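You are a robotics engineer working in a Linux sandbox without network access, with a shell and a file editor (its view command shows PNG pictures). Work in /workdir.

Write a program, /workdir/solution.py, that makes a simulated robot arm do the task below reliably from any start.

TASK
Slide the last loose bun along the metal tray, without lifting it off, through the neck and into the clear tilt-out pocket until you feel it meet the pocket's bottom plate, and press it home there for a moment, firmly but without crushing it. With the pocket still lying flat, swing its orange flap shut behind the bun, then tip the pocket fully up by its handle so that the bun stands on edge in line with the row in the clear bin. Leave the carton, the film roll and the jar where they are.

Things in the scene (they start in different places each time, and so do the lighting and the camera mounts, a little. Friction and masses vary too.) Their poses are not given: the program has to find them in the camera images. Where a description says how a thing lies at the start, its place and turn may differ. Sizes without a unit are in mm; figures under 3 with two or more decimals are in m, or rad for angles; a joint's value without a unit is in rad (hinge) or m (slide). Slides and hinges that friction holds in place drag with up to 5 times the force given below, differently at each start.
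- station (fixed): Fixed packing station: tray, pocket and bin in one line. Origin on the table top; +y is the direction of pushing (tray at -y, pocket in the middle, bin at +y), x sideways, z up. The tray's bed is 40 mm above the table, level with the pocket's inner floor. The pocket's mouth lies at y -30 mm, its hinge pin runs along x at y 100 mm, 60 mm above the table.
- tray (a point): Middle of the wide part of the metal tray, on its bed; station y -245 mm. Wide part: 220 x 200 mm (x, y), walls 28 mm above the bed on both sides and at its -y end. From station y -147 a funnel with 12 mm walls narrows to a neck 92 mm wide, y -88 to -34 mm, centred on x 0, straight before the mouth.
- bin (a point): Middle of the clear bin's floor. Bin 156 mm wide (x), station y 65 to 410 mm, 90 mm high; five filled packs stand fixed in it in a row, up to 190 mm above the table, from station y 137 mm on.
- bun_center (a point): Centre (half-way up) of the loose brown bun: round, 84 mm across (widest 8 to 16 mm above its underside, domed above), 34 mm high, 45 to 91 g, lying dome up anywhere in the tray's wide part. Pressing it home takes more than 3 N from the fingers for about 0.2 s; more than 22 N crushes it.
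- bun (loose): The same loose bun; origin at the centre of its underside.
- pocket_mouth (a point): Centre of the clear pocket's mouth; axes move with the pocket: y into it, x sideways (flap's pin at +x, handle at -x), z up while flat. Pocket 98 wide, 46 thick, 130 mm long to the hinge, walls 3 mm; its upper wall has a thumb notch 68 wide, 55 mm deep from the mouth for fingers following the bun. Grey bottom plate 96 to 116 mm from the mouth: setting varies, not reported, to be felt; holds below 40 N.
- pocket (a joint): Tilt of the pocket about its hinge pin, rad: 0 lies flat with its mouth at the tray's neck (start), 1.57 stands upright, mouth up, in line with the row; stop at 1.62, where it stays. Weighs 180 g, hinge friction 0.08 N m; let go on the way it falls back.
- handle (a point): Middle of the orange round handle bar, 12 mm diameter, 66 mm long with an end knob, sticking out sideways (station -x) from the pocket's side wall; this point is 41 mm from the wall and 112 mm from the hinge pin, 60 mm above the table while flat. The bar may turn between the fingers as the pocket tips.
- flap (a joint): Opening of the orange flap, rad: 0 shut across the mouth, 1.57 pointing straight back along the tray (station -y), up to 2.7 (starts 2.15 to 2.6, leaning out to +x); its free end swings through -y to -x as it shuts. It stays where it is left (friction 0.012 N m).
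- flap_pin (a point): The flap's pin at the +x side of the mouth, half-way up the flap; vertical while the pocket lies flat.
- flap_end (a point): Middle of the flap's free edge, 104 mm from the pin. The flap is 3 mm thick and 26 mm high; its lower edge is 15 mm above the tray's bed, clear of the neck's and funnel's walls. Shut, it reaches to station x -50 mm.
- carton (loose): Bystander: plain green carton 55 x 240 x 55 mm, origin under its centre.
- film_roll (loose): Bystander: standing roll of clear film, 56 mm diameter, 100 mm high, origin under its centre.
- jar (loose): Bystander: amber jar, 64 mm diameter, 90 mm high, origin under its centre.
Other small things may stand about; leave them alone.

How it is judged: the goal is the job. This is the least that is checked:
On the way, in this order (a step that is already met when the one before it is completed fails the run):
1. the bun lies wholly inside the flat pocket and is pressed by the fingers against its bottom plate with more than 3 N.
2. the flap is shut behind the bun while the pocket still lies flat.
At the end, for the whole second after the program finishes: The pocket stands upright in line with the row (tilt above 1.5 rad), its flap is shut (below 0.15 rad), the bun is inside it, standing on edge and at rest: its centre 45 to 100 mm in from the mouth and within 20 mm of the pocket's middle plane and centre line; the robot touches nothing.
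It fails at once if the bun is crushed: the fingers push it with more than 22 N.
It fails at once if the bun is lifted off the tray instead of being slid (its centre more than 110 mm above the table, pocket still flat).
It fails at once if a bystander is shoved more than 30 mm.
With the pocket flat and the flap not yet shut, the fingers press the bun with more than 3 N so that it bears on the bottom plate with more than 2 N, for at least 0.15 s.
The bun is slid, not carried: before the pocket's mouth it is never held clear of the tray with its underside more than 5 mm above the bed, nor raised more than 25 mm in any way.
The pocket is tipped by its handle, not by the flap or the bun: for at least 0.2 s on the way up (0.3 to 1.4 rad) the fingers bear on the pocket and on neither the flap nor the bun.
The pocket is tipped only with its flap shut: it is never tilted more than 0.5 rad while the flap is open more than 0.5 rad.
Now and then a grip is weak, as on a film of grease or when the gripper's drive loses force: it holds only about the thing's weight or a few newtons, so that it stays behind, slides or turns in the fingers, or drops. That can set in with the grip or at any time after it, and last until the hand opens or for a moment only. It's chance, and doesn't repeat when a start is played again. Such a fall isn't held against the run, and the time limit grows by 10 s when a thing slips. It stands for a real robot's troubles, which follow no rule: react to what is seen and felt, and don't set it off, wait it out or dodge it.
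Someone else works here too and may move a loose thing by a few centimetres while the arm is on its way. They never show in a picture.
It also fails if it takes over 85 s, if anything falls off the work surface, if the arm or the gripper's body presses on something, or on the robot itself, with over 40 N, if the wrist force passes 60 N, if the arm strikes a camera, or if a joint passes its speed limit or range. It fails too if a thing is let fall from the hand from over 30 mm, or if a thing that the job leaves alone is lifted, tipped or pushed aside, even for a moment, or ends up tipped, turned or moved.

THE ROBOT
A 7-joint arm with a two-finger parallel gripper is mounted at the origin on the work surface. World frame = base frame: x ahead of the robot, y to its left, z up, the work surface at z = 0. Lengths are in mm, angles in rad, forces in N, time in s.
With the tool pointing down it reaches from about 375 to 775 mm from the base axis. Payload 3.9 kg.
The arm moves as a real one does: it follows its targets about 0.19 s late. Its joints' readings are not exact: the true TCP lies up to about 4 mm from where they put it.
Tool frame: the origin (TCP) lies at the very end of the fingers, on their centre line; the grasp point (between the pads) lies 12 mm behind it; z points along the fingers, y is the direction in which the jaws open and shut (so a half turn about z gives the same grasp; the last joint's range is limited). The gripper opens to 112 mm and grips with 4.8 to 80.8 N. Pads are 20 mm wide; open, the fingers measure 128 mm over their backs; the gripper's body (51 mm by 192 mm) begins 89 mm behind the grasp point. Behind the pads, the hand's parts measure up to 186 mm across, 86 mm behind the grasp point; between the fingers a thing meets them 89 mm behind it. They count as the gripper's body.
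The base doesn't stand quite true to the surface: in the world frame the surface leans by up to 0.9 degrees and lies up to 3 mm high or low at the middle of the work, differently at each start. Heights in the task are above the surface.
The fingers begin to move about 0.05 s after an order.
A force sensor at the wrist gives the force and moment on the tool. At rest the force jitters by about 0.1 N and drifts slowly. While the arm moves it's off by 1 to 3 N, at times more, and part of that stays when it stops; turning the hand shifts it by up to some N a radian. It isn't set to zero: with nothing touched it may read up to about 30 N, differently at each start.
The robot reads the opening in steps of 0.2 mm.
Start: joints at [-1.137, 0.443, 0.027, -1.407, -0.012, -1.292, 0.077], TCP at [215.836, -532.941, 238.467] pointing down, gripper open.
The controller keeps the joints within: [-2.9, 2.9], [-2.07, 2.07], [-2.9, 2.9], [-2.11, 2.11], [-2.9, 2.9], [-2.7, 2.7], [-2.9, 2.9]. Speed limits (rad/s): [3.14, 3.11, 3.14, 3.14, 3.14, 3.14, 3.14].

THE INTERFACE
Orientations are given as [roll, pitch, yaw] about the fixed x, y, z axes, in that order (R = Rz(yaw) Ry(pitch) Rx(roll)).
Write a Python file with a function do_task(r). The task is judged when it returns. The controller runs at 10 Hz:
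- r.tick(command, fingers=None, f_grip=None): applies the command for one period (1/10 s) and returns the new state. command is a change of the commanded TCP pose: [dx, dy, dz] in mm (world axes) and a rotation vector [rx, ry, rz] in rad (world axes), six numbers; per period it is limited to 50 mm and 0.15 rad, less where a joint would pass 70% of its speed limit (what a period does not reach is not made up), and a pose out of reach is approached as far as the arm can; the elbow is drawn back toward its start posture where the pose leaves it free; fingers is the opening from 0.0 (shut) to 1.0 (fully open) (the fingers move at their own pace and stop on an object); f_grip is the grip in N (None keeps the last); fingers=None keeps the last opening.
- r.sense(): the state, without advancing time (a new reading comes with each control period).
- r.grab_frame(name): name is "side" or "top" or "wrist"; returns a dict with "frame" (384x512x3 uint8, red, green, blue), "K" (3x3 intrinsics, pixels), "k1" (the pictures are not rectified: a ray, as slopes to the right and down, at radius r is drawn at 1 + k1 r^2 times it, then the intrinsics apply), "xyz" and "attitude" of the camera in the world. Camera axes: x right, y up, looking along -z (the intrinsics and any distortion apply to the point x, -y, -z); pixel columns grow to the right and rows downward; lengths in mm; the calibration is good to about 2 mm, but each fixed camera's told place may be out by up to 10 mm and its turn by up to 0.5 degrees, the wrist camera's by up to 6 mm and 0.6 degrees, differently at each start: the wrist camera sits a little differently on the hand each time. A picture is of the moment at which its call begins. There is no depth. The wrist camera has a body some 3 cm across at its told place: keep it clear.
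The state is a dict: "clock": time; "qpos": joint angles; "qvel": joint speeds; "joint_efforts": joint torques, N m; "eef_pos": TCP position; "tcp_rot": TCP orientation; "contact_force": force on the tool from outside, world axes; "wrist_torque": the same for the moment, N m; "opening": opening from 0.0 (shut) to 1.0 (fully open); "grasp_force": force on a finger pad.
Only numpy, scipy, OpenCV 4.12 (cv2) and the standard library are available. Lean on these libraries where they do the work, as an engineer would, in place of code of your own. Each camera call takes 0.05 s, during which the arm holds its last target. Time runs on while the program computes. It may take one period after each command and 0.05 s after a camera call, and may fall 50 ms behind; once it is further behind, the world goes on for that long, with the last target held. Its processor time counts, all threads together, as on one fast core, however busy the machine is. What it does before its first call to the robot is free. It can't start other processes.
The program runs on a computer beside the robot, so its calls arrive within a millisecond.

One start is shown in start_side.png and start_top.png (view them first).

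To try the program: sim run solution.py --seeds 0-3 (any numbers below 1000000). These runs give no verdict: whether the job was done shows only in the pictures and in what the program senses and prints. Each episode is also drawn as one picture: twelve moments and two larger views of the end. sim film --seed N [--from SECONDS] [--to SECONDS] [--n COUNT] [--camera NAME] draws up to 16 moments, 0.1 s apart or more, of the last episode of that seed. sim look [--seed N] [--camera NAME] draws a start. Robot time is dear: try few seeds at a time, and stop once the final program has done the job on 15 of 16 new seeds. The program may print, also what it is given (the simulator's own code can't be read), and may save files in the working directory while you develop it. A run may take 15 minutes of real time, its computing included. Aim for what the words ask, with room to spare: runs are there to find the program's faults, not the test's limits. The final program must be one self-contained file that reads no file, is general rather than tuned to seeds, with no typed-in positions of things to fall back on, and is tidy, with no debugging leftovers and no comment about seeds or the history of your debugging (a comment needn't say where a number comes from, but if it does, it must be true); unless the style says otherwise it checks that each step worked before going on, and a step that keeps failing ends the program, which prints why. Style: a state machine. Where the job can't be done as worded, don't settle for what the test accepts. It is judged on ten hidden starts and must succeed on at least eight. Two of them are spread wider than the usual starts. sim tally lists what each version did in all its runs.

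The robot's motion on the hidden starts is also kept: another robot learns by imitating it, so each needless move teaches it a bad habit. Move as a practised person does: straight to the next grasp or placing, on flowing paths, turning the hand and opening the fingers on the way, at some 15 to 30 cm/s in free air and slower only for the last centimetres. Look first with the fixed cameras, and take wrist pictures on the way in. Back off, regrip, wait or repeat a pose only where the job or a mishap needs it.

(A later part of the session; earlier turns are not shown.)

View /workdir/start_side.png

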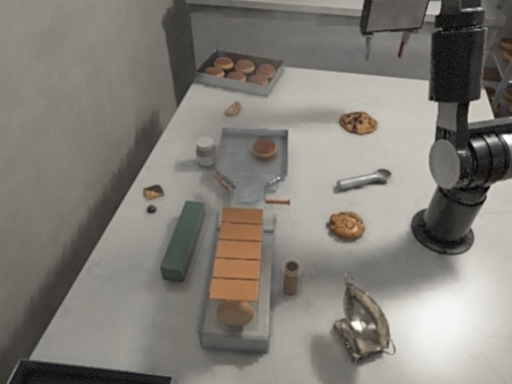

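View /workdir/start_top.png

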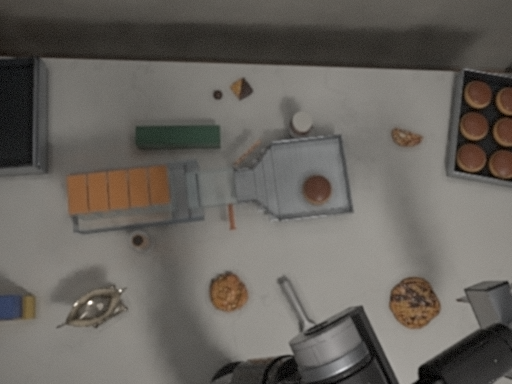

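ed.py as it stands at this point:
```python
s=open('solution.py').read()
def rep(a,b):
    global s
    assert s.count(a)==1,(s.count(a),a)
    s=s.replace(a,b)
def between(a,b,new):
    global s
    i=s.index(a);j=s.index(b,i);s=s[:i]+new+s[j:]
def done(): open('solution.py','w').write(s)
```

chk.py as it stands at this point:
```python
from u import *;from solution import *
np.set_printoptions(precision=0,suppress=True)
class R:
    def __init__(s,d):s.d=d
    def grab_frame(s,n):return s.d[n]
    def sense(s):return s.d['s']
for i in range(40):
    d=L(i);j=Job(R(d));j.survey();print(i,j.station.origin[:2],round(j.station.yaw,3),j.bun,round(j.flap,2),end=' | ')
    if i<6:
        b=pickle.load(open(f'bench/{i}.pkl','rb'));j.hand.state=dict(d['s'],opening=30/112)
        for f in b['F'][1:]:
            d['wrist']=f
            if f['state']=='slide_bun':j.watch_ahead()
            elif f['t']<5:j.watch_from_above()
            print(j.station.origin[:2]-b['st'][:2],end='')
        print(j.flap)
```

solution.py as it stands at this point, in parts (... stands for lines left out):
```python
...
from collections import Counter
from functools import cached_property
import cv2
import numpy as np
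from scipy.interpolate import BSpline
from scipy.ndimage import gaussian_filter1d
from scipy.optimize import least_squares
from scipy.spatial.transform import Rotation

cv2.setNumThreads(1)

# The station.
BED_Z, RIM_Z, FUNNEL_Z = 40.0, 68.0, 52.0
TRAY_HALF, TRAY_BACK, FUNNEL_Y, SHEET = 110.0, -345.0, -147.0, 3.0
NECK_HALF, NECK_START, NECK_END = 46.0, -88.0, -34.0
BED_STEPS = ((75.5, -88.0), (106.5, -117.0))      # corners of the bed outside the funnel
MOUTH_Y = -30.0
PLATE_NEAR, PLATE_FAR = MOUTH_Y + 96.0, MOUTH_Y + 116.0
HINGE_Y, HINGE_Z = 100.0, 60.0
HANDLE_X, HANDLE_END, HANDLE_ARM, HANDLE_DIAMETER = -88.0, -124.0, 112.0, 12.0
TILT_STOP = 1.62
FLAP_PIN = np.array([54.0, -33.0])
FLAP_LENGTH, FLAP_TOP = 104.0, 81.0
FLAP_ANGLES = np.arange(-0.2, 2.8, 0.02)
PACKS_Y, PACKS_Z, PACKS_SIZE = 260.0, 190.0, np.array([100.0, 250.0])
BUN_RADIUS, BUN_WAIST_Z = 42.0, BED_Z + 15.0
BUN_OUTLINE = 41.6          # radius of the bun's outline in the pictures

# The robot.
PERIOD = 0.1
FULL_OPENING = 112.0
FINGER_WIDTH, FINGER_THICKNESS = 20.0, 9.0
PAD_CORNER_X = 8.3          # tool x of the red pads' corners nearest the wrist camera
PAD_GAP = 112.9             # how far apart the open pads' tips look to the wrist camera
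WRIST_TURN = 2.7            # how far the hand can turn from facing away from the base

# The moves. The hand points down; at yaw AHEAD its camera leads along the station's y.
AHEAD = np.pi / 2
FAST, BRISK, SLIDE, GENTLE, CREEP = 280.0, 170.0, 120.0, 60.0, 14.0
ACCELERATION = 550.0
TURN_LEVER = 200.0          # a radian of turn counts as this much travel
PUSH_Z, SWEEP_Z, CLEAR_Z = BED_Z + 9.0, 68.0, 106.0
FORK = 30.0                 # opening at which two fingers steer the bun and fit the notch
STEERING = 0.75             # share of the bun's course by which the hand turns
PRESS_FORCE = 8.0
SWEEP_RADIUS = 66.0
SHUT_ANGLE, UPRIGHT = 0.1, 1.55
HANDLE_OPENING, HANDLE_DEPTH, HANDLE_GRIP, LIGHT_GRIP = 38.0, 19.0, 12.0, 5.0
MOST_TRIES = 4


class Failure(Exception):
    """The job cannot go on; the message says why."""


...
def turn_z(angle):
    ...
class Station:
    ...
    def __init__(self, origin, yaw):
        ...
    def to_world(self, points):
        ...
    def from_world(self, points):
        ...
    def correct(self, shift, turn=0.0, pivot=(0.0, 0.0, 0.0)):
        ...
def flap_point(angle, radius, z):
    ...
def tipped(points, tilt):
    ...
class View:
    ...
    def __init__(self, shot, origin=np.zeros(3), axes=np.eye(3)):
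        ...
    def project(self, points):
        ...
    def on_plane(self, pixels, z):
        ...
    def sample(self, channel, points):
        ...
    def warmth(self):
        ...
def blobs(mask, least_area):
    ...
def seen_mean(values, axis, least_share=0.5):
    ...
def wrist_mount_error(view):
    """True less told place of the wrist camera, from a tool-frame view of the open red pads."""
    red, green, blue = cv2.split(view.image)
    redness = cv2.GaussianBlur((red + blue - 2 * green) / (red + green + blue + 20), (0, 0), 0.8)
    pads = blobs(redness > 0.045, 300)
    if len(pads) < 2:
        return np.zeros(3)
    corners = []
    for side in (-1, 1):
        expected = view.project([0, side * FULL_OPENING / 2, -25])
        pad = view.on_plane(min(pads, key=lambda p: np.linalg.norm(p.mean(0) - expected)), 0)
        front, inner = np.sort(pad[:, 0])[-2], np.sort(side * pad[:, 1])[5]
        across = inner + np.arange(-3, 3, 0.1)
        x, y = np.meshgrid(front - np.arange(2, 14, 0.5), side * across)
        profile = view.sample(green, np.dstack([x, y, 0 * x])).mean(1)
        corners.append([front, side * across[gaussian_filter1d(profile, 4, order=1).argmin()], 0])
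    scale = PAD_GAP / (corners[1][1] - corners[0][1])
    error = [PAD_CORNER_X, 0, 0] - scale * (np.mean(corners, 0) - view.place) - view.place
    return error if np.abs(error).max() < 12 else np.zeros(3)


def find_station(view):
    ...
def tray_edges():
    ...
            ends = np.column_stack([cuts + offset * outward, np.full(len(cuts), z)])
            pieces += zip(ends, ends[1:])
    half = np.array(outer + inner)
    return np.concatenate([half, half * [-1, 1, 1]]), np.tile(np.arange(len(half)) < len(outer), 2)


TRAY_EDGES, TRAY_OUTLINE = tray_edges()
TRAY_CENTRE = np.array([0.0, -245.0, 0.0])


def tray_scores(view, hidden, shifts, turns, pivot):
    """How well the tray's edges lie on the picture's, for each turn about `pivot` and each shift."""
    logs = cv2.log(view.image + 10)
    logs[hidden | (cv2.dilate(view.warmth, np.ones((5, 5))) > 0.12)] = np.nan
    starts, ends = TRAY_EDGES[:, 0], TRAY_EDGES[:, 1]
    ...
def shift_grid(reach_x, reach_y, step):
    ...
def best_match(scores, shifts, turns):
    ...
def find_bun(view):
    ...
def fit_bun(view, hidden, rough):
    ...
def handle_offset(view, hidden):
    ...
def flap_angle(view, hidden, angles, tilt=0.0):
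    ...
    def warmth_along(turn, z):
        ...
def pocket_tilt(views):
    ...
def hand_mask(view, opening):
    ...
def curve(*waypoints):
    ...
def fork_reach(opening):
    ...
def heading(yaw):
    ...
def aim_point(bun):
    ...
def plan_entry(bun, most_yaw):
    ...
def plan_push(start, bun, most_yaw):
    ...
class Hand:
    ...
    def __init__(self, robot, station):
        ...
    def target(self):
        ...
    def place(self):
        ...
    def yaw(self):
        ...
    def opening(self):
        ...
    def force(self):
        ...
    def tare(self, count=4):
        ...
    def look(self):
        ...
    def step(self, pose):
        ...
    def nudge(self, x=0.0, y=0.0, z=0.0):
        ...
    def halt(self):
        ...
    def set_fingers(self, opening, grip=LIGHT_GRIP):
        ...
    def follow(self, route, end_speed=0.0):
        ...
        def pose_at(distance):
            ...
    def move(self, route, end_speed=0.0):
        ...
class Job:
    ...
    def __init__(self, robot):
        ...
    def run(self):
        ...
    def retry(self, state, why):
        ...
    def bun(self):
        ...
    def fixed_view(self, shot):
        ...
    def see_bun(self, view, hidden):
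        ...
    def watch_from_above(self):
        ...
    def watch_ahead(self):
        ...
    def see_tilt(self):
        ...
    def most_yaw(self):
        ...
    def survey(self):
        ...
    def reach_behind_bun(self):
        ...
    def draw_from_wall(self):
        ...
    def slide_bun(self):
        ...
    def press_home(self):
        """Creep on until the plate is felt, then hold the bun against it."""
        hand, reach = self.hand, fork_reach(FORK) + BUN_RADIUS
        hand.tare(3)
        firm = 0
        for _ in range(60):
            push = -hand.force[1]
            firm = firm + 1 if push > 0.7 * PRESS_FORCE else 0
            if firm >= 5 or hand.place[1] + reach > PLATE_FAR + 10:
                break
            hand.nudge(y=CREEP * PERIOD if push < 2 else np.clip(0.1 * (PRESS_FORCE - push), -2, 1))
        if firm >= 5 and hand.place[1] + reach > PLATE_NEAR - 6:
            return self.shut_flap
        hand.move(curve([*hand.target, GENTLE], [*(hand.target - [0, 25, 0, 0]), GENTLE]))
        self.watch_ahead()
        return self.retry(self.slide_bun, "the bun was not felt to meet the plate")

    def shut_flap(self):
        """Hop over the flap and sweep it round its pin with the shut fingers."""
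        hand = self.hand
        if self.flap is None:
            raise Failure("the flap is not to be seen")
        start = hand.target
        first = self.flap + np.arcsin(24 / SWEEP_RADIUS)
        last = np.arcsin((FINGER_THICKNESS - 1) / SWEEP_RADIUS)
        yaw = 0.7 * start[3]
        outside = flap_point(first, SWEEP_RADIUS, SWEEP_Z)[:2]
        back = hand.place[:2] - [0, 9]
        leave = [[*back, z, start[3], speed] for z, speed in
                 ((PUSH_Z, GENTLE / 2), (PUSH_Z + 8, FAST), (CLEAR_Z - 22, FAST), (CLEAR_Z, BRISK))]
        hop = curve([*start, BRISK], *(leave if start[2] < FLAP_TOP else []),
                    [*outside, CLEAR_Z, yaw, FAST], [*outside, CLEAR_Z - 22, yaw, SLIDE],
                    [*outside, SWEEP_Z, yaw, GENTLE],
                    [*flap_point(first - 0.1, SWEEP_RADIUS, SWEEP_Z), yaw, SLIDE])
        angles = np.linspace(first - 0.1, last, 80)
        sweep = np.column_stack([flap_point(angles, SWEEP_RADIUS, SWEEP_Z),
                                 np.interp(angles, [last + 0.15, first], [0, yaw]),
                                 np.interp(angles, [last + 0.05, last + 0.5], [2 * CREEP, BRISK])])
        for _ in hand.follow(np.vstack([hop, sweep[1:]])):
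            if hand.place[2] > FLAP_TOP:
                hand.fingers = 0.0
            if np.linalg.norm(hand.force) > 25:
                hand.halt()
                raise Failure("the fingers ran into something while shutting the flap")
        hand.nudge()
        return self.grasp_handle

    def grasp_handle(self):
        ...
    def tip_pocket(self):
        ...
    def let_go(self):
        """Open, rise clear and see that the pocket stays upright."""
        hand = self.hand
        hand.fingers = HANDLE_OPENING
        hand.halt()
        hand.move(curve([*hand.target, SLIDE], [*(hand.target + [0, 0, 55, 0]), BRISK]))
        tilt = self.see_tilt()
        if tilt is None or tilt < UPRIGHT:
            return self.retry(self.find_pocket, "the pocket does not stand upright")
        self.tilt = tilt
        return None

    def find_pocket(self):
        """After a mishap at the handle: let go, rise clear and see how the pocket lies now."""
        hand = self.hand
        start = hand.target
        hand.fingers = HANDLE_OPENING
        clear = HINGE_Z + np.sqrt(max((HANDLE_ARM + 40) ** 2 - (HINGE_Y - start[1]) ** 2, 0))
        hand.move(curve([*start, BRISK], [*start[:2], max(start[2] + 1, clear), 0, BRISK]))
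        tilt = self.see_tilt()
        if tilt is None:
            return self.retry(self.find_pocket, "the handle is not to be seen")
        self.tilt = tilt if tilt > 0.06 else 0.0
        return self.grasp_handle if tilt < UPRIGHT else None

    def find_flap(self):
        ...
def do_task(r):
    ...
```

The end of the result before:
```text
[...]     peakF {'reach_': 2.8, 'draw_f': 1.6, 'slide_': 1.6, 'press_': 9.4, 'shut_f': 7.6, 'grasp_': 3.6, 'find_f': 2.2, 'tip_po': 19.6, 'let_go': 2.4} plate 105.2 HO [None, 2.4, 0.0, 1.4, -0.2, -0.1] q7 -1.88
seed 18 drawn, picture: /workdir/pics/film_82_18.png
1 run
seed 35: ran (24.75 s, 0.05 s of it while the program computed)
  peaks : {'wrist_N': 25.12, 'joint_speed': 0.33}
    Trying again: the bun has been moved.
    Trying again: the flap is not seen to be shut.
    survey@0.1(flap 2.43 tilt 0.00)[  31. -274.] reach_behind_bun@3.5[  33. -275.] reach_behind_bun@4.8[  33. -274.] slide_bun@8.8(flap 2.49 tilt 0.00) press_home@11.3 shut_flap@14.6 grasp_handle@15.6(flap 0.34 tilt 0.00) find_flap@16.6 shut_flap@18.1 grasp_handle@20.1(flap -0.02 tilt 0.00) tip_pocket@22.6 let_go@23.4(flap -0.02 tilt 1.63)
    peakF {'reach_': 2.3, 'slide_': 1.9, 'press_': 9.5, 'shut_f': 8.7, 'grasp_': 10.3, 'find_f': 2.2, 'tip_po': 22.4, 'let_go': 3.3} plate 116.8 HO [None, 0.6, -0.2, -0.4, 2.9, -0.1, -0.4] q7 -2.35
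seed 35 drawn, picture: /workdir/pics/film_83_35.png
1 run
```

```bash
cd /workdir; python3 - <<'E'
from ed import *
between("PAD_CORNER_X = ","PAD_GAP","")
rep("[PAD_CORNER_X, 0, 0]","[FINGER_WIDTH / 2, 0, 0]")
rep('''        if self.flap is None:
            raise Failure("the flap is not to be seen")
''','')
rep("first = self.flap + np","first = (FLAP_WIDEST if self.flap is None else self.flap) + np")
rep("FLAP_LENGTH, FLAP_TOP = 104.0, 81.0","FLAP_LENGTH, FLAP_TOP, FLAP_WIDEST = 104.0, 81.0, 2.7")
rep("np.arange(-0.2, 2.8, 0.02)","np.arange(-0.2, FLAP_WIDEST + 0.1, 0.02)")
rep("TRAY_CENTRE = np.array([0.0, -245.0, 0.0])\n","")
rep("NECK_HALF, NECK_START, NECK_END =","TRAY_CENTRE = np.array([0.0, -245.0, 0.0])\nNECK_HALF, NECK_START, NECK_END =")
rep("""PLATE_NEAR - 6:
""","""PLATE_NEAR - 6:
            print(f"Bun pressed home with {push:.1f} N, {hand.place[1] + reach - MOUTH_Y:.0f} mm in.")
""")
rep('''        self.tilt = tilt
        return None
''','''        self.tilt = tilt
        return self.finish
''')
rep("if tilt < UPRIGHT else None","if tilt < UPRIGHT else self.finish")
rep('''    def find_pocket(self)''','''    def finish(self):
        print(f"Done: flap shut to {self.flap:.2f} rad, pocket tipped to {self.tilt:.2f} rad.")
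        return None

    def find_pocket(self)''')
rep('''Lengths are in mm''','''States: survey -> reach_behind_bun -> slide_bun -> press_home -> shut_flap -> grasp_handle
-> tip_pocket -> let_go -> finish. draw_from_wall frees a bun that has no room behind it;
find_pocket and find_flap recover from mishaps.

Lengths are in mm''')
done()
E
sed -n '425,900p' solution.py; awk 'length>115' solution.py
```

```text
        self.speed = 0.0
        self.fingers, self.grip = FULL_OPENING, LIGHT_GRIP
        self.readings = [self.state["contact_force"]]
        self.tare()
        tool_axes = Rotation.from_euler("xyz", self.state["tcp_rot"]).as_matrix()
        self.tool_view = View(robot.grab_frame("wrist"), self.state["eef_pos"], tool_axes)
        self.mount_error = wrist_mount_error(self.tool_view)
        self.tool_view.place += self.mount_error

    @property
    def target(self):
        return np.append(self.station.from_world(self.world_target[:3]),
                         self.world_target[3] - self.station.yaw)

    @property
    def place(self):
        return self.station.from_world(self.state["eef_pos"])

    @property
    def yaw(self):
        return self.state["tcp_rot"][2] - self.station.yaw

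    @property
    def opening(self):
        return self.state["opening"] * FULL_OPENING

    @property
    def force(self):
        return (self.readings[-1] - self.zero) @ turn_z(self.station.yaw)

    def tare(self, count=4):
        self.zero = np.median(self.readings[-count:], 0)

    def look(self):
        """A wrist view in the station's frame, and the mask of what the hand hides in it."""
        view = View(self.robot.grab_frame("wrist"), self.station.origin, turn_z(self.station.yaw))
        view.place += view.axes @ self.tool_view.axes.T @ self.mount_error
        return view, hand_mask(self.tool_view, self.opening)

    def step(self, pose):
        """Command the pose for one period."""
        change = np.append(self.station.to_world(pose[:3]), pose[3] + self.station.yaw) - self.world_target
        change /= max(1.0, np.linalg.norm(change[:3]) / 40, abs(change[3]) / 0.148)
        self.world_target += change
        self.state = self.robot.tick([*change[:3], 0, 0, change[3]], self.fingers / FULL_OPENING, self.grip)
        self.readings.append(self.state["contact_force"])

    def nudge(self, x=0.0, y=0.0, z=0.0):
        self.speed = 0.0
        self.step(self.target + [x, y, z, 0])

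    def halt(self):
        """Take the target back to where the lagging arm is."""
        self.nudge(*(self.place - self.target[:3]))

    def set_fingers(self, opening, grip=LIGHT_GRIP):
        """Move the fingers until they arrive or stop on something."""
        self.fingers, self.grip = opening, grip
        for count in range(12):
            before = self.opening
            self.nudge()
            if abs(self.opening - opening) < 3 or (count and abs(self.opening - before) < 1):
                break

    def follow(self, route, end_speed=0.0):
        """Travel a dense route, yielding the share done after each period.

        When the station's estimate or the route is changed on the way, the hand eases over.
        """
        steps = np.diff(route, axis=0)
        steps = np.maximum(np.linalg.norm(steps[:, :3], axis=1), TURN_LEVER * np.abs(steps[:, 3]))
        along = np.append(0, np.cumsum(steps + 1e-9))
        limits = np.append(route[:-1, 4], end_speed)
        gain = ACCELERATION * PERIOD

        def pose_at(distance):
            return np.array([np.interp(distance, along, column) for column in route.T[:4]])

        done = 0.0
        while done < along[-1]:
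            rest = along >= done
            braking = np.sqrt(limits[rest] ** 2 + 2 * ACCELERATION * (along[rest] - done) + gain ** 2) - gain
            self.speed = min(self.speed + gain, max(np.maximum(braking, limits[rest]).min(), CREEP))
            astray = self.target - pose_at(done)
            done += self.speed * PERIOD
            if along[-1] - done < 0.7:
                done, astray = along[-1], 0.0
            self.step(pose_at(done) + 0.55 * astray)
            yield done / along[-1]

    def move(self, route, end_speed=0.0):
        for _ in self.follow(route, end_speed):
            pass


# ---------------------------------------------------------------- the job

class Job:
    """The state machine: each state does one step, checks it and returns the next state."""

    def __init__(self, robot):
        self.robot = robot
        self.surveyed = self.station = self.hand = self.world_bun = self.flap = None
        self.tilt = 0.0
        self.evidence, self.handle_seen = 0.0, False
        self.mishaps = Counter()

    def run(self):
        state = self.survey
        while state:
            state = state()

    def retry(self, state, why):
        self.mishaps[why] += 1
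        if self.mishaps[why] >= MOST_TRIES:
            raise Failure(f"{why}, {MOST_TRIES} times")
        print(f"Trying again: {why}.")
        return state

    @property
    def bun(self):
        return self.station.from_world(self.world_bun)[:2]

    def fixed_view(self, shot):
        return View(shot, self.station.origin, turn_z(self.station.yaw))

    def see_bun(self, view, hidden):
        """Update the bun's place, and the bed's height from its size; tell whether it was seen."""
        bun = find_bun(view)
        if bun is None:
            return False
        waist = fit_bun(view, hidden, bun)
        if waist is not None:
            bun = waist[:2]
            if bun[1] < MOUTH_Y - BUN_RADIUS:
                self.station.origin[2] += 0.6 * np.clip(waist[2] - BUN_WAIST_Z, -5, 5)
        self.world_bun = self.station.to_world([*bun, 0])
        return True

    def watch_from_above(self):
        """Refine the station from this and the earlier wrist pictures; tell whether the bun was seen."""
        view, hidden = self.hand.look()
        seen = self.see_bun(view, hidden)
        if not self.handle_seen:
            shifts, turns = shift_grid(28, 28, 1.75), np.linspace(-0.028, 0.028, 5)
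            view.place[:2] = self.surveyed.from_world(self.station.to_world(view.place))[:2]
            view.axes = turn_z(self.station.yaw - self.surveyed.yaw) @ view.axes
            self.evidence = 0.85 * self.evidence + tray_scores(view, hidden, shifts, turns, TRAY_CENTRE)
            self.station.origin[:2], self.station.yaw = self.surveyed.origin[:2], self.surveyed.yaw
            self.station.correct(*best_match(self.evidence, shifts, turns), TRAY_CENTRE)
        return seen

    def watch_ahead(self):
        """Keep track of centre line, handle and flap while pushing; tell whether the bun was seen."""
        view, hidden = self.hand.look()
        seen = self.see_bun(view, hidden)
        shift, turn, pivot = np.zeros(3), 0.0, view.place * [1, 1, 0]
        if view.place[1] < MOUTH_Y - 10:
            shifts, turns = shift_grid(4, 0, 0.5), np.linspace(-0.012, 0.012, 5)
            shift, turn = best_match(tray_scores(view, hidden, shifts, turns, pivot), shifts, turns)
        offset = handle_offset(view, hidden)
        self.station.correct([0.6 * shift[0], offset or 0.0, 0], 0.3 * turn, pivot)
        if offset is not None:
            if not self.handle_seen:
                view.place[1] -= offset
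                self.flap = flap_angle(view, hidden, FLAP_ANGLES[FLAP_ANGLES > 1.6]) or self.flap
            self.handle_seen = True
        return seen

    def see_tilt(self):
        return pocket_tilt([self.hand.look(), (self.fixed_view(self.robot.grab_frame("side")), False)])

    @property
    def most_yaw(self):
        """The furthest the hand can turn while it is behind the bun."""
        x, y, _ = self.station.to_world([*(self.bun - [0, fork_reach(FORK)]), 0])
        return np.arctan2(y, x) + WRIST_TURN - self.station.yaw

    def survey(self):
        """Find the station, the bun and the flap with the top camera."""
        shot = self.robot.grab_frame("top")
        self.station = find_station(View(shot))
        if self.station is None:
            return self.retry(self.survey, "the station is not to be seen")
        packs = np.array([0, PACKS_Y, 0])
        shifts, turns = shift_grid(22, 12, 1.0), np.zeros(1)
        shift, _ = best_match(tray_scores(self.fixed_view(shot), False, shifts, turns, packs), shifts, turns)
        self.station.correct([0, shift[1] / 2, 0], shift[0] / (PACKS_Y - TRAY_CENTRE[1]), packs)
        view = self.fixed_view(shot)
        bun, self.flap = find_bun(view), flap_angle(view, False, FLAP_ANGLES[FLAP_ANGLES > 1.8])
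        if bun is None:
            return self.retry(self.survey, "no bun is to be seen on the tray")
        self.world_bun = self.station.to_world([*bun, 0])
        self.surveyed = Station(self.station.origin, self.station.yaw)
        self.hand = Hand(self.robot, self.station)
        return self.reach_behind_bun

    def reach_behind_bun(self):
        """Bring the fingers down behind the bun, watching it on the way in."""
        hand = self.hand
        place, yaw, opening, room = plan_entry(self.bun, self.most_yaw)
        start, aimed_at = hand.target, self.bun
        lift = [[*start[:2], CLEAR_Z, start[3], BRISK]] if start[2] < CLEAR_Z - 15 else []
        route = curve([*start, FAST], *lift, [*place, max(start[2], CLEAR_Z), yaw, FAST],
                      [*place, RIM_Z + 20, yaw, BRISK], [*place, RIM_Z + 4, yaw, GENTLE],
                      [*place, PUSH_Z + 3, yaw, GENTLE])
        seen = False
        for count, _ in enumerate(hand.follow(route, GENTLE / 2)):
            if hand.place[2] > RIM_Z + 12:
                hand.fingers = opening
                hand.tare()
            elif hand.target[2] < hand.place[2] and hand.force[2] > 6:
                hand.nudge(z=hand.place[2] + 10 - hand.target[2])
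                return self.retry(self.reach_behind_bun, "the fingers met something on the way down")
            if count % 2 or hand.target[2] < RIM_Z - 8 or np.linalg.norm(hand.place[:2] - place) > 130:
                continue
            seen = self.watch_from_above() or seen
            moved, aimed_at = self.bun - aimed_at, self.bun
            if hand.target[2] > CLEAR_Z + 25:
                place, yaw, opening, room = plan_entry(self.bun, self.most_yaw)
            elif np.linalg.norm(moved) > 8:
                hand.halt()
                return self.retry(self.reach_behind_bun, "the bun has been moved")
            elif room < 1.5:
                raise Failure("there is no room for the fingers beside the bun")
            else:
                place = place + moved
            route[:, [0, 1, 3]] += [*place, yaw] - route[-1, [0, 1, 3]]
        if not seen:
            raise Failure("the wrist camera does not see the bun")
        return self.slide_bun if opening == FORK else self.draw_from_wall

    def draw_from_wall(self):
        """Slide a bun that lies close to a wall out with the fingers spread, then get behind it."""
        hand = self.hand
        start, opening = hand.target, hand.fingers
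        if opening > 2 * BUN_RADIUS:
            hand.set_fingers(2 * BUN_RADIUS - 14)
        way = aim_point(self.bun) - self.bun
        out = start + [*(50 * way / np.linalg.norm(way)), 0, 0]
        hand.move(curve([*start, GENTLE], [*out, SLIDE]))
        hand.set_fingers(opening)
        self.watch_ahead()
        if plan_entry(self.bun, self.most_yaw)[2] != FORK:
            return self.retry(self.reach_behind_bun, "the bun is still close to a wall")
        behind = self.bun - (fork_reach(FORK) + 4) * heading(out[3])
        hand.move(curve([*hand.target, SLIDE], [*behind, PUSH_Z, out[3], SLIDE]))
        hand.set_fingers(FORK)
        return self.slide_bun

    def slide_bun(self):
        """Push the bun onto the centre line, through the neck and almost to the plate."""
        hand = self.hand
        for count, _ in enumerate(hand.follow(plan_push(hand.target, self.bun, self.most_yaw), CREEP)):
            mishap = None
            if np.linalg.norm(hand.force) > 6:
                mishap = "the bun jammed on its way"
            elif count % 3 == 2 and hand.place[1] < MOUTH_Y - 35 and self.watch_ahead():
                if abs((self.bun - hand.place[:2]) @ heading(hand.yaw + np.pi / 2)) > FORK / 2 + 2:
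                    mishap = "the bun slid off the fingers"
            if mishap:
                hand.halt()
                back = hand.target - [*(8 * heading(hand.yaw)), 0, 0]
                hand.move(curve([*hand.target, GENTLE], [*back, GENTLE]))
                self.watch_ahead()
                return self.retry(self.reach_behind_bun, mishap)
        return self.press_home

    def press_home(self):
        """Creep on until the plate is felt, then hold the bun against it."""
        hand, reach = self.hand, fork_reach(FORK) + BUN_RADIUS
        hand.tare(3)
        firm = 0
        for _ in range(60):
            push = -hand.force[1]
            firm = firm + 1 if push > 0.7 * PRESS_FORCE else 0
            if firm >= 5 or hand.place[1] + reach > PLATE_FAR + 10:
                break
            hand.nudge(y=CREEP * PERIOD if push < 2 else np.clip(0.1 * (PRESS_FORCE - push), -2, 1))
        if firm >= 5 and hand.place[1] + reach > PLATE_NEAR - 6:
            print(f"Bun pressed home with {push:.1f} N, {hand.place[1] + reach - MOUTH_Y:.0f} mm in.")
            return self.shut_flap
        hand.move(curve([*hand.target, GENTLE], [*(hand.target - [0, 25, 0, 0]), GENTLE]))
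        self.watch_ahead()
        return self.retry(self.slide_bun, "the bun was not felt to meet the plate")

    def shut_flap(self):
        """Hop over the flap and sweep it round its pin with the shut fingers."""
        hand = self.hand
        start = hand.target
        first = (FLAP_WIDEST if self.flap is None else self.flap) + np.arcsin(24 / SWEEP_RADIUS)
        last = np.arcsin((FINGER_THICKNESS - 1) / SWEEP_RADIUS)
        yaw = 0.7 * start[3]
        outside = flap_point(first, SWEEP_RADIUS, SWEEP_Z)[:2]
        back = hand.place[:2] - [0, 9]
        leave = [[*back, z, start[3], speed] for z, speed in
                 ((PUSH_Z, GENTLE / 2), (PUSH_Z + 8, FAST), (CLEAR_Z - 22, FAST), (CLEAR_Z, BRISK))]
        hop = curve([*start, BRISK], *(leave if start[2] < FLAP_TOP else []),
                    [*outside, CLEAR_Z, yaw, FAST], [*outside, CLEAR_Z - 22, yaw, SLIDE],
                    [*outside, SWEEP_Z, yaw, GENTLE],
                    [*flap_point(first - 0.1, SWEEP_RADIUS, SWEEP_Z), yaw, SLIDE])
        angles = np.linspace(first - 0.1, last, 80)
        sweep = np.column_stack([flap_point(angles, SWEEP_RADIUS, SWEEP_Z),
                                 np.interp(angles, [last + 0.15, first], [0, yaw]),
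                                 np.interp(angles, [last + 0.05, last + 0.5], [2 * CREEP, BRISK])])
        for _ in hand.follow(np.vstack([hop, sweep[1:]])):
            if hand.place[2] > FLAP_TOP:
                hand.fingers = 0.0
            if np.linalg.norm(hand.force) > 25:
                hand.halt()
                raise Failure("the fingers ran into something while shutting the flap")
        hand.nudge()
        return self.grasp_handle

    def grasp_handle(self):
        """Go to the handle, checking the flap on the way, and grip the bar."""
        hand = self.hand
        start = hand.target
        x, y, z = tipped([HANDLE_X, HINGE_Y - HANDLE_ARM, HINGE_Z], self.tilt)
        above = z + 24
        if start[0] > HANDLE_X + 20:
            lead = [[start[0] - 10, start[1] - 10, start[2] + 3, 0, BRISK], [x, start[1] - 12, above, 0, BRISK]]
        else:
            lead = [[*start[:2], above, 0, BRISK]] if start[2] < above else []
        route = curve([*start, BRISK], *lead, [x, y, above + 4, 0, SLIDE], [x, y, z + 6, 0, 1.3 * GENTLE],
                      [x, y, z - HANDLE_DEPTH, 0, GENTLE])
        looks = 2 if self.tilt == 0 else 0
        for _ in hand.follow(route):
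            if hand.place[2] > z + 12:
                hand.tare()
            elif hand.target[2] < z + 8 and hand.force[2] > 8:
                hand.halt()
                return self.retry(self.find_pocket, "the fingers came down on the handle")
            if hand.target[0] < HANDLE_X + 10:
                hand.fingers = HANDLE_OPENING
            if looks and hand.place[0] < x + 15 and abs(hand.place[1] - y) < (35 if looks == 2 else 9):
                looks -= 1
                view, hidden = hand.look()
                offset = handle_offset(view, hidden) or 0.0
                self.station.correct([0, offset, 0])
                if looks:
                    view.place[1] -= offset
                    self.flap = flap_angle(view, hidden, FLAP_ANGLES)
                    if self.flap is None or self.flap > SHUT_ANGLE:
                        return self.retry(self.find_flap, "the flap is not seen to be shut")
        hand.nudge()
        hand.tare(1)
        hand.set_fingers(0.0, HANDLE_GRIP)
        if abs(hand.opening - HANDLE_DIAMETER) > 4:
            return self.retry(self.find_pocket, "the fingers missed the handle")
        return self.tip_pocket

    def tip_pocket(self):
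        """Carry the handle round the hinge until the stop is felt, giving way along the pocket."""
        hand = self.hand
        tilts = np.linspace(self.tilt, TILT_STOP + 0.15, 100)
        # The bar rolls toward the fingertips as it turns between the pads.
        depths = HANDLE_DEPTH - HANDLE_DIAMETER / 2 * (tilts - self.tilt)
        arc = tipped([HANDLE_X, HINGE_Y - HANDLE_ARM, HINGE_Z], tilts) - np.outer(depths, [0, 0, 1])
        arc[:, 1] += hand.place[1] - arc[0, 1]
        speeds = np.interp(tilts, [0, 0.2, 1.35, TILT_STOP], [GENTLE, SLIDE, SLIDE, 1.6 * CREEP])
        route = np.column_stack([arc, 0 * tilts, speeds])
        drag = np.inf
        for _ in hand.follow(route):
            if hand.opening < HANDLE_DIAMETER / 2:
                hand.halt()
                return self.retry(self.find_pocket, "the handle slipped out of the fingers")
            if np.linalg.norm(hand.force) > 35:
                hand.halt()
                return self.retry(self.find_pocket, "the pocket does not tip freely")
            tilt = tilts[np.linalg.norm(arc - hand.place, axis=1).argmin()]
            outward = np.array([0, -np.cos(tilt), np.sin(tilt)])
            pull = hand.force @ outward
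            route[:, :3] += outward * 0.06 * (pull - np.clip(pull, -5, 5))
            if tilt > TILT_STOP - 0.15:
                drag = min(drag, -hand.force[1])
                if tilt > TILT_STOP - 0.05 and -hand.force[1] > drag + 4:
                    break
        return self.let_go

    def let_go(self):
        """Open, rise clear and see that the pocket stays upright."""
        hand = self.hand
        hand.fingers = HANDLE_OPENING
        hand.halt()
        hand.move(curve([*hand.target, SLIDE], [*(hand.target + [0, 0, 55, 0]), BRISK]))
        tilt = self.see_tilt()
        if tilt is None or tilt < UPRIGHT:
            return self.retry(self.find_pocket, "the pocket does not stand upright")
        self.tilt = tilt
        return self.finish

    def finish(self):
        print(f"Done: flap shut to {self.flap:.2f} rad, pocket tipped to {self.tilt:.2f} rad.")
        return None

    def find_pocket(self):
        """After a mishap at the handle: let go, rise clear and see how the pocket lies now."""
        hand = self.hand
        start = hand.target
        hand.fingers = HANDLE_OPENING
        clear = HINGE_Z + np.sqrt(max((HANDLE_ARM + 40) ** 2 - (HINGE_Y - start[1]) ** 2, 0))
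        hand.move(curve([*start, BRISK], [*start[:2], max(start[2] + 1, clear), 0, BRISK]))
        tilt = self.see_tilt()
        if tilt is None:
            return self.retry(self.find_pocket, "the handle is not to be seen")
        self.tilt = tilt if tilt > 0.06 else 0.0
        return self.grasp_handle if tilt < UPRIGHT else self.finish

    def find_flap(self):
        """After a mishap at the flap: look from over the neck where flap and bun are now."""
        hand = self.hand
        start = hand.target
        hand.move(curve([*start, BRISK], [*start[:2], CLEAR_Z + 30, 0, BRISK],
                        [0, NECK_END - 25, CLEAR_Z + 30, 0, BRISK]))
        view, hidden = hand.look()
        bun, self.flap = find_bun(view), flap_angle(view, hidden, FLAP_ANGLES)
        if bun is not None and bun[1] < MOUTH_Y + BUN_RADIUS - 10:
            raise Failure("the bun has come out of the pocket and is in the flap's way")
        return self.grasp_handle if self.flap is not None and self.flap < SHUT_ANGLE else self.shut_flap


def do_task(r):
    try:
        Job(r).run()
    except Failure as failure:
        print(f"Stopped: {failure}.")
```

```bash
cd /workdir; python3 - <<'E'
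from ed import *
rep("yield done / along[-1]","yield")
rep("yielding the share done after each period","yielding after each period")
rep("HANDLE_OPENING, HANDLE_DEPTH, HANDLE_GRIP, LIGHT_GRIP = 38.0, 19.0, 12.0, 5.0\n","""HANDLE_OPENING, HANDLE_DEPTH = 38.0, 19.0
LIGHT_GRIP, FORK_GRIP = 5.0, 20.0
HANDLE_GRIP = 12.0          # holds the pocket, yet lets the bar slide before the hinge is strained
""")
rep('''        for count, _ in enumerate(hand.follow(plan_push''','''        hand.grip = FORK_GRIP
        for count, _ in enumerate(hand.follow(plan_push''')
done()
E
python3 chk.py >/dev/null && sim run solution.py --seeds 100-107 | grep -v printed: | sed 's/(forces smoothed.*limit)//'
```

```text
seed 100: ran (18.6 s)
  peaks : {'wrist_N': 19.89, 'joint_speed': 0.32}
    Bun pressed home with 8.8 N, 97 mm in.
    Done: flap shut to -0.02 rad, pocket tipped to 1.62 rad.
seed 101: ran (19.55 s)
  peaks : {'wrist_N': 21.88, 'joint_speed': 0.28}
    Bun pressed home with 8.8 N, 111 mm in.
    Done: flap shut to -0.03 rad, pocket tipped to 1.61 rad.
seed 102: ran (19.15 s)
  peaks : {'wrist_N': 21.51, 'joint_speed': 0.27}
    Bun pressed home with 8.4 N, 114 mm in.
    Done: flap shut to -0.02 rad, pocket tipped to 1.61 rad.
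seed 103: ran (20.1 s)
  peaks : {'wrist_N': 24.06, 'joint_speed': 0.31}
    Bun pressed home with 9.0 N, 115 mm in.
    Done: flap shut to -0.01 rad, pocket tipped to 1.63 rad.
seed 104: ran (19.05 s)
  peaks : {'wrist_N': 19.05, 'joint_speed': 0.29}
    Bun pressed home with 8.6 N, 113 mm in.
    Done: flap shut to -0.02 rad, pocket tipped to 1.60 rad.
seed 105: ran (18.65 s)
  peaks : {'wrist_N': 15.38, 'joint_speed': 0.29}
    Bun pressed home with 8.8 N, 104 mm in.
    Done: flap shut to -0.01 rad, pocket tipped to 1.61 rad.
seed 106: ran (19.3 s)
  peaks : {'wrist_N': 24.57, 'joint_speed': 0.29}
    Bun pressed home with 8.8 N, 111 mm in.
    Done: flap shut to -0.00 rad, pocket tipped to 1.60 rad.
seed 107: ran (18.85 s)
  peaks : {'wrist_N': 12.66, 'joint_speed': 0.32}
    Bun pressed home with 8.8 N, 98 mm in.
    Done: flap shut to -0.02 rad, pocket tipped to 1.63 rad.
seed 100 drawn, picture: /workdir/pics/film_91_100.png
seed 101 drawn, picture: /workdir/pics/film_91_101.png
seed 102 drawn, picture: /workdir/pics/film_91_102.png
seed 103 drawn, picture: /workdir/pics/film_91_103.png
seed 104 drawn, picture: /workdir/pics/film_91_104.png
seed 105 drawn, picture: /workdir/pics/film_91_105.png
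seed 106 drawn, picture: /workdir/pics/film_91_106.png
seed 107 drawn, picture: /workdir/pics/film_91_107.png
8 run
```

```bash
cd /workdir; sim run solution.py --seeds 108-115 | grep -v -e printed: -e drawn | sed 's/(forces smoothed.*limit)//'; python3 - <<'E'
import cv2,glob,numpy as np
T=[]
for i in range(100,116):
    a=cv2.imread(glob.glob(f'pics/film_*_{i}.png')[-1])
    T.append(np.hstack([np.vstack([a[:225,:300],a[450:675,900:]])[:,40:240],a[675:,150:460]]))
cv2.imwrite('z.png',np.vstack([np.hstack(T[k*4:k*4+4]) for k in range(4)]))
E
```

View /workdir/z.png

```text
seed 108: ran (18.8 s)
  peaks : {'wrist_N': 25.21, 'joint_speed': 0.29}
    Bun pressed home with 8.7 N, 105 mm in.
    Done: flap shut to -0.01 rad, pocket tipped to 1.61 rad.
seed 109: ran (18.9 s)
  peaks : {'wrist_N': 24.18, 'joint_speed': 0.29}
    Bun pressed home with 9.4 N, 115 mm in.
    Done: flap shut to -0.02 rad, pocket tipped to 1.63 rad.
seed 110: ran (18.4 s)
  peaks : {'wrist_N': 28.66, 'joint_speed': 0.29}
    Bun pressed home with 9.6 N, 101 mm in.
    Done: flap shut to -0.02 rad, pocket tipped to 1.62 rad.
seed 111: ran (18.8 s)
  peaks : {'wrist_N': 12.44, 'joint_speed': 0.29}
    Bun pressed home with 9.1 N, 107 mm in.
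    Done: flap shut to -0.03 rad, pocket tipped to 1.62 rad.
seed 112: ran (18.75 s)
  peaks : {'wrist_N': 21.47, 'joint_speed': 0.29}
    Bun pressed home with 8.5 N, 109 mm in.
    Done: flap shut to -0.01 rad, pocket tipped to 1.62 rad.
seed 113: ran (19.9 s)
  peaks : {'wrist_N': 13.4, 'joint_speed': 0.3}
    Bun pressed home with 9.7 N, 113 mm in.
    Done: flap shut to -0.02 rad, pocket tipped to 1.60 rad.
seed 114: ran (17.75 s)
  peaks : {'wrist_N': 21.24, 'joint_speed': 0.32}
    Bun pressed home with 10.0 N, 99 mm in.
    Done: flap shut to -0.01 rad, pocket tipped to 1.63 rad.
seed 115: ran (19.45 s)
  peaks : {'wrist_N': 20.96, 'joint_speed': 0.3}
    Bun pressed home with 9.4 N, 109 mm in.
    Done: flap shut to -0.02 rad, pocket tipped to 1.62 rad.
8 run
```

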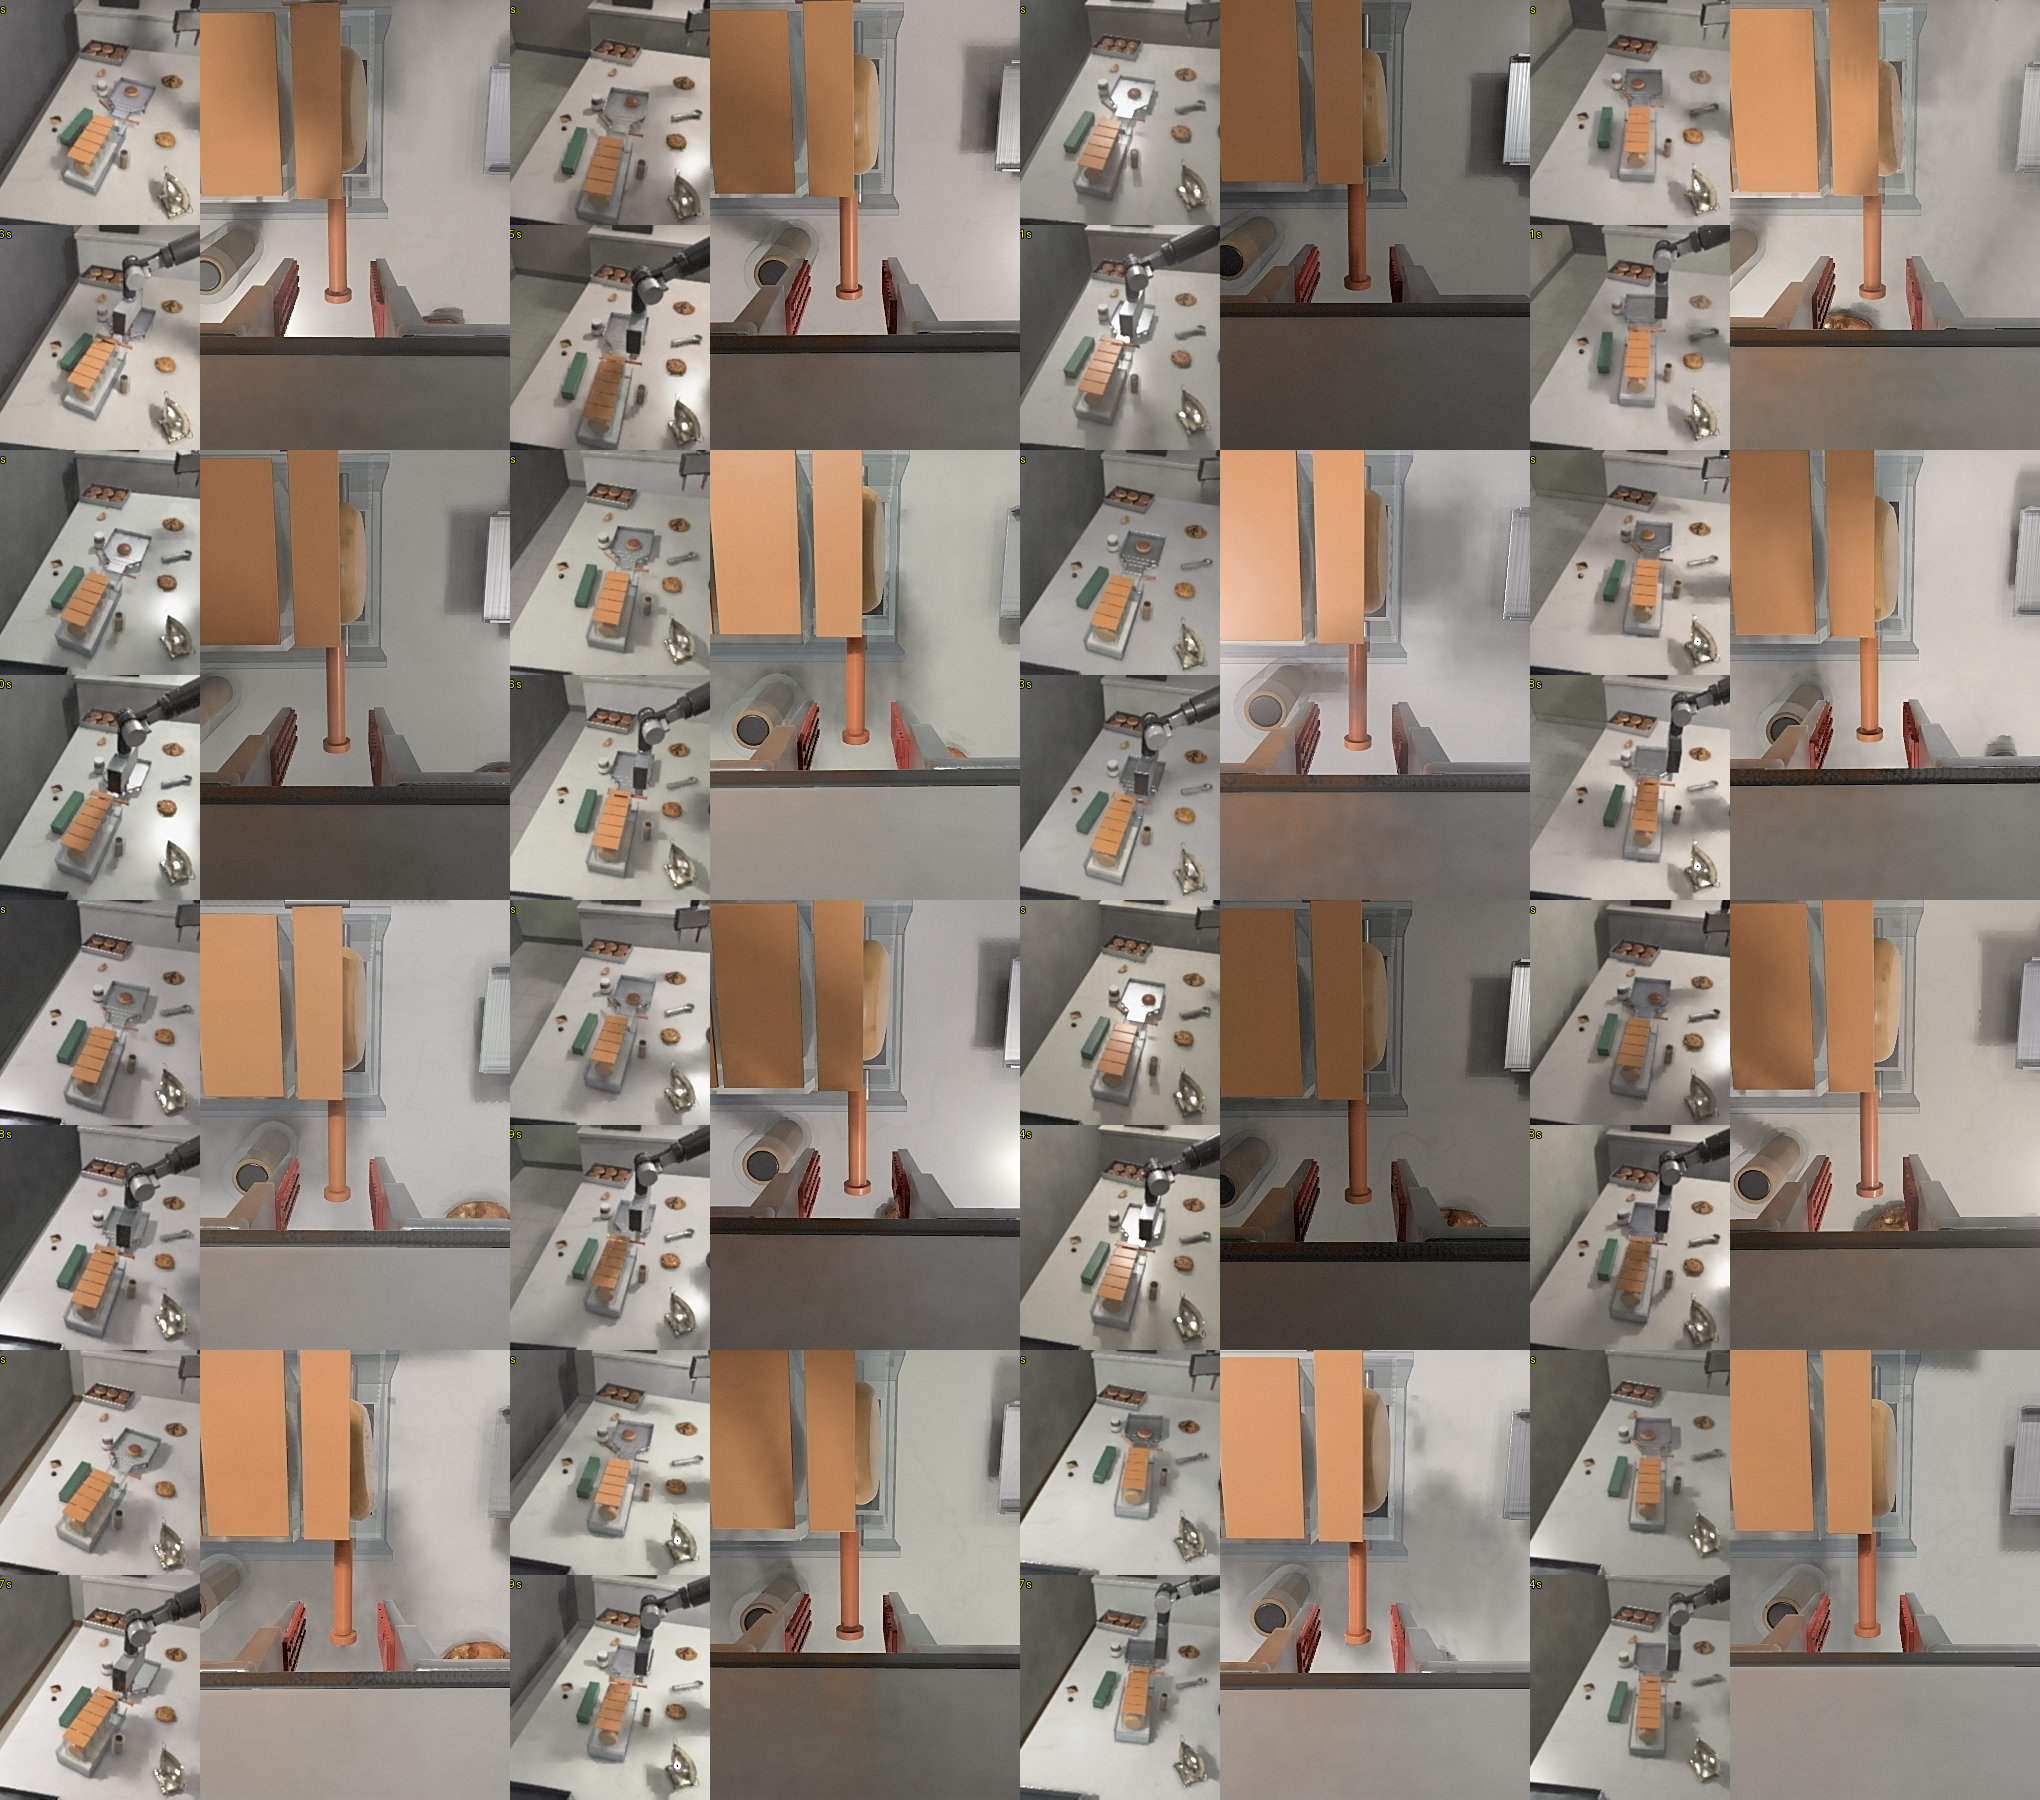

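```bash
cd /workdir; sim tally; grep -n -i -E "seed|pickle|open\(|debug|^import|^from" solution.py; for w in $(grep -oE "\b[A-Z][A-Z_]{2,}\b" solution.py | sort | uniq -u); do echo unused $w; done
```

```text
version 1, grab.py: 44 runs, on seeds 0-39; peak wrist force 0 N, highest fall 0 mm, largest shift of a thing to be left alone 0 mm
version 2, ex.py: 4 runs, on seeds 0-3; peak wrist force 1 N, highest fall 0 mm, largest shift of a thing to be left alone 0 mm
version 3, dbg.py: 2 runs, on seeds 0-1; peak wrist force 35 N, highest fall 1 mm, largest shift of a thing to be left alone 0 mm
version 4, dbg.py: 6 runs, on seeds 0-5; peak wrist force 44 N, highest fall 0 mm, largest shift of a thing to be left alone 0 mm
version 5, dbg.py: 8 runs, on seeds 1-8; peak wrist force 0 N, highest fall 0 mm, largest shift of a thing to be left alone 0 mm
version 6, dbg.py: 6 runs, on seeds 3-8; peak wrist force 26 N, highest fall 0 mm, largest shift of a thing to be left alone 0 mm
version 7, dbg.py: 3 runs, on seeds 7-8,11; peak wrist force 25 N, highest fall 0 mm, largest shift of a thing to be left alone 0 mm
version 8, dbg.py: 3 runs, on seeds 28-30; peak wrist force 28 N, highest fall 0 mm, largest shift of a thing to be left alone 0 mm
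version 9, dbg.py: 2 runs, on seeds 7-8; peak wrist force 16 N, highest fall 0 mm, largest shift of a thing to be left alone 0 mm
version 10, dbg.py: 3 runs, on seeds 24-26; peak wrist force 26 N, highest fall 1 mm, largest shift of a thing to be left alone 0 mm
version 11, dbg.py: 2 runs, on seeds 18,35; peak wrist force 25 N, highest fall 0 mm, largest shift of a thing to be left alone 0 mm
version 12, solution.py as it stands: 16 runs, on seeds 100-115; peak wrist force 29 N, highest fall 0 mm, largest shift of a thing to be left alone 0 mm
10:from collections import Counter
11:from functools import cached_property
13:import cv2
14:import numpy as np
15:from scipy.interpolate import BSpline
16:from scipy.ndimage import gaussian_filter1d
17:from scipy.optimize import least_squares
18:from scipy.spatial.transform import Rotation
unused BORDER_CONSTANT
unused INTER_LINEAR
unused MORPH_CLOSE
unused MORPH_ELLIPSE
unused TCP
```

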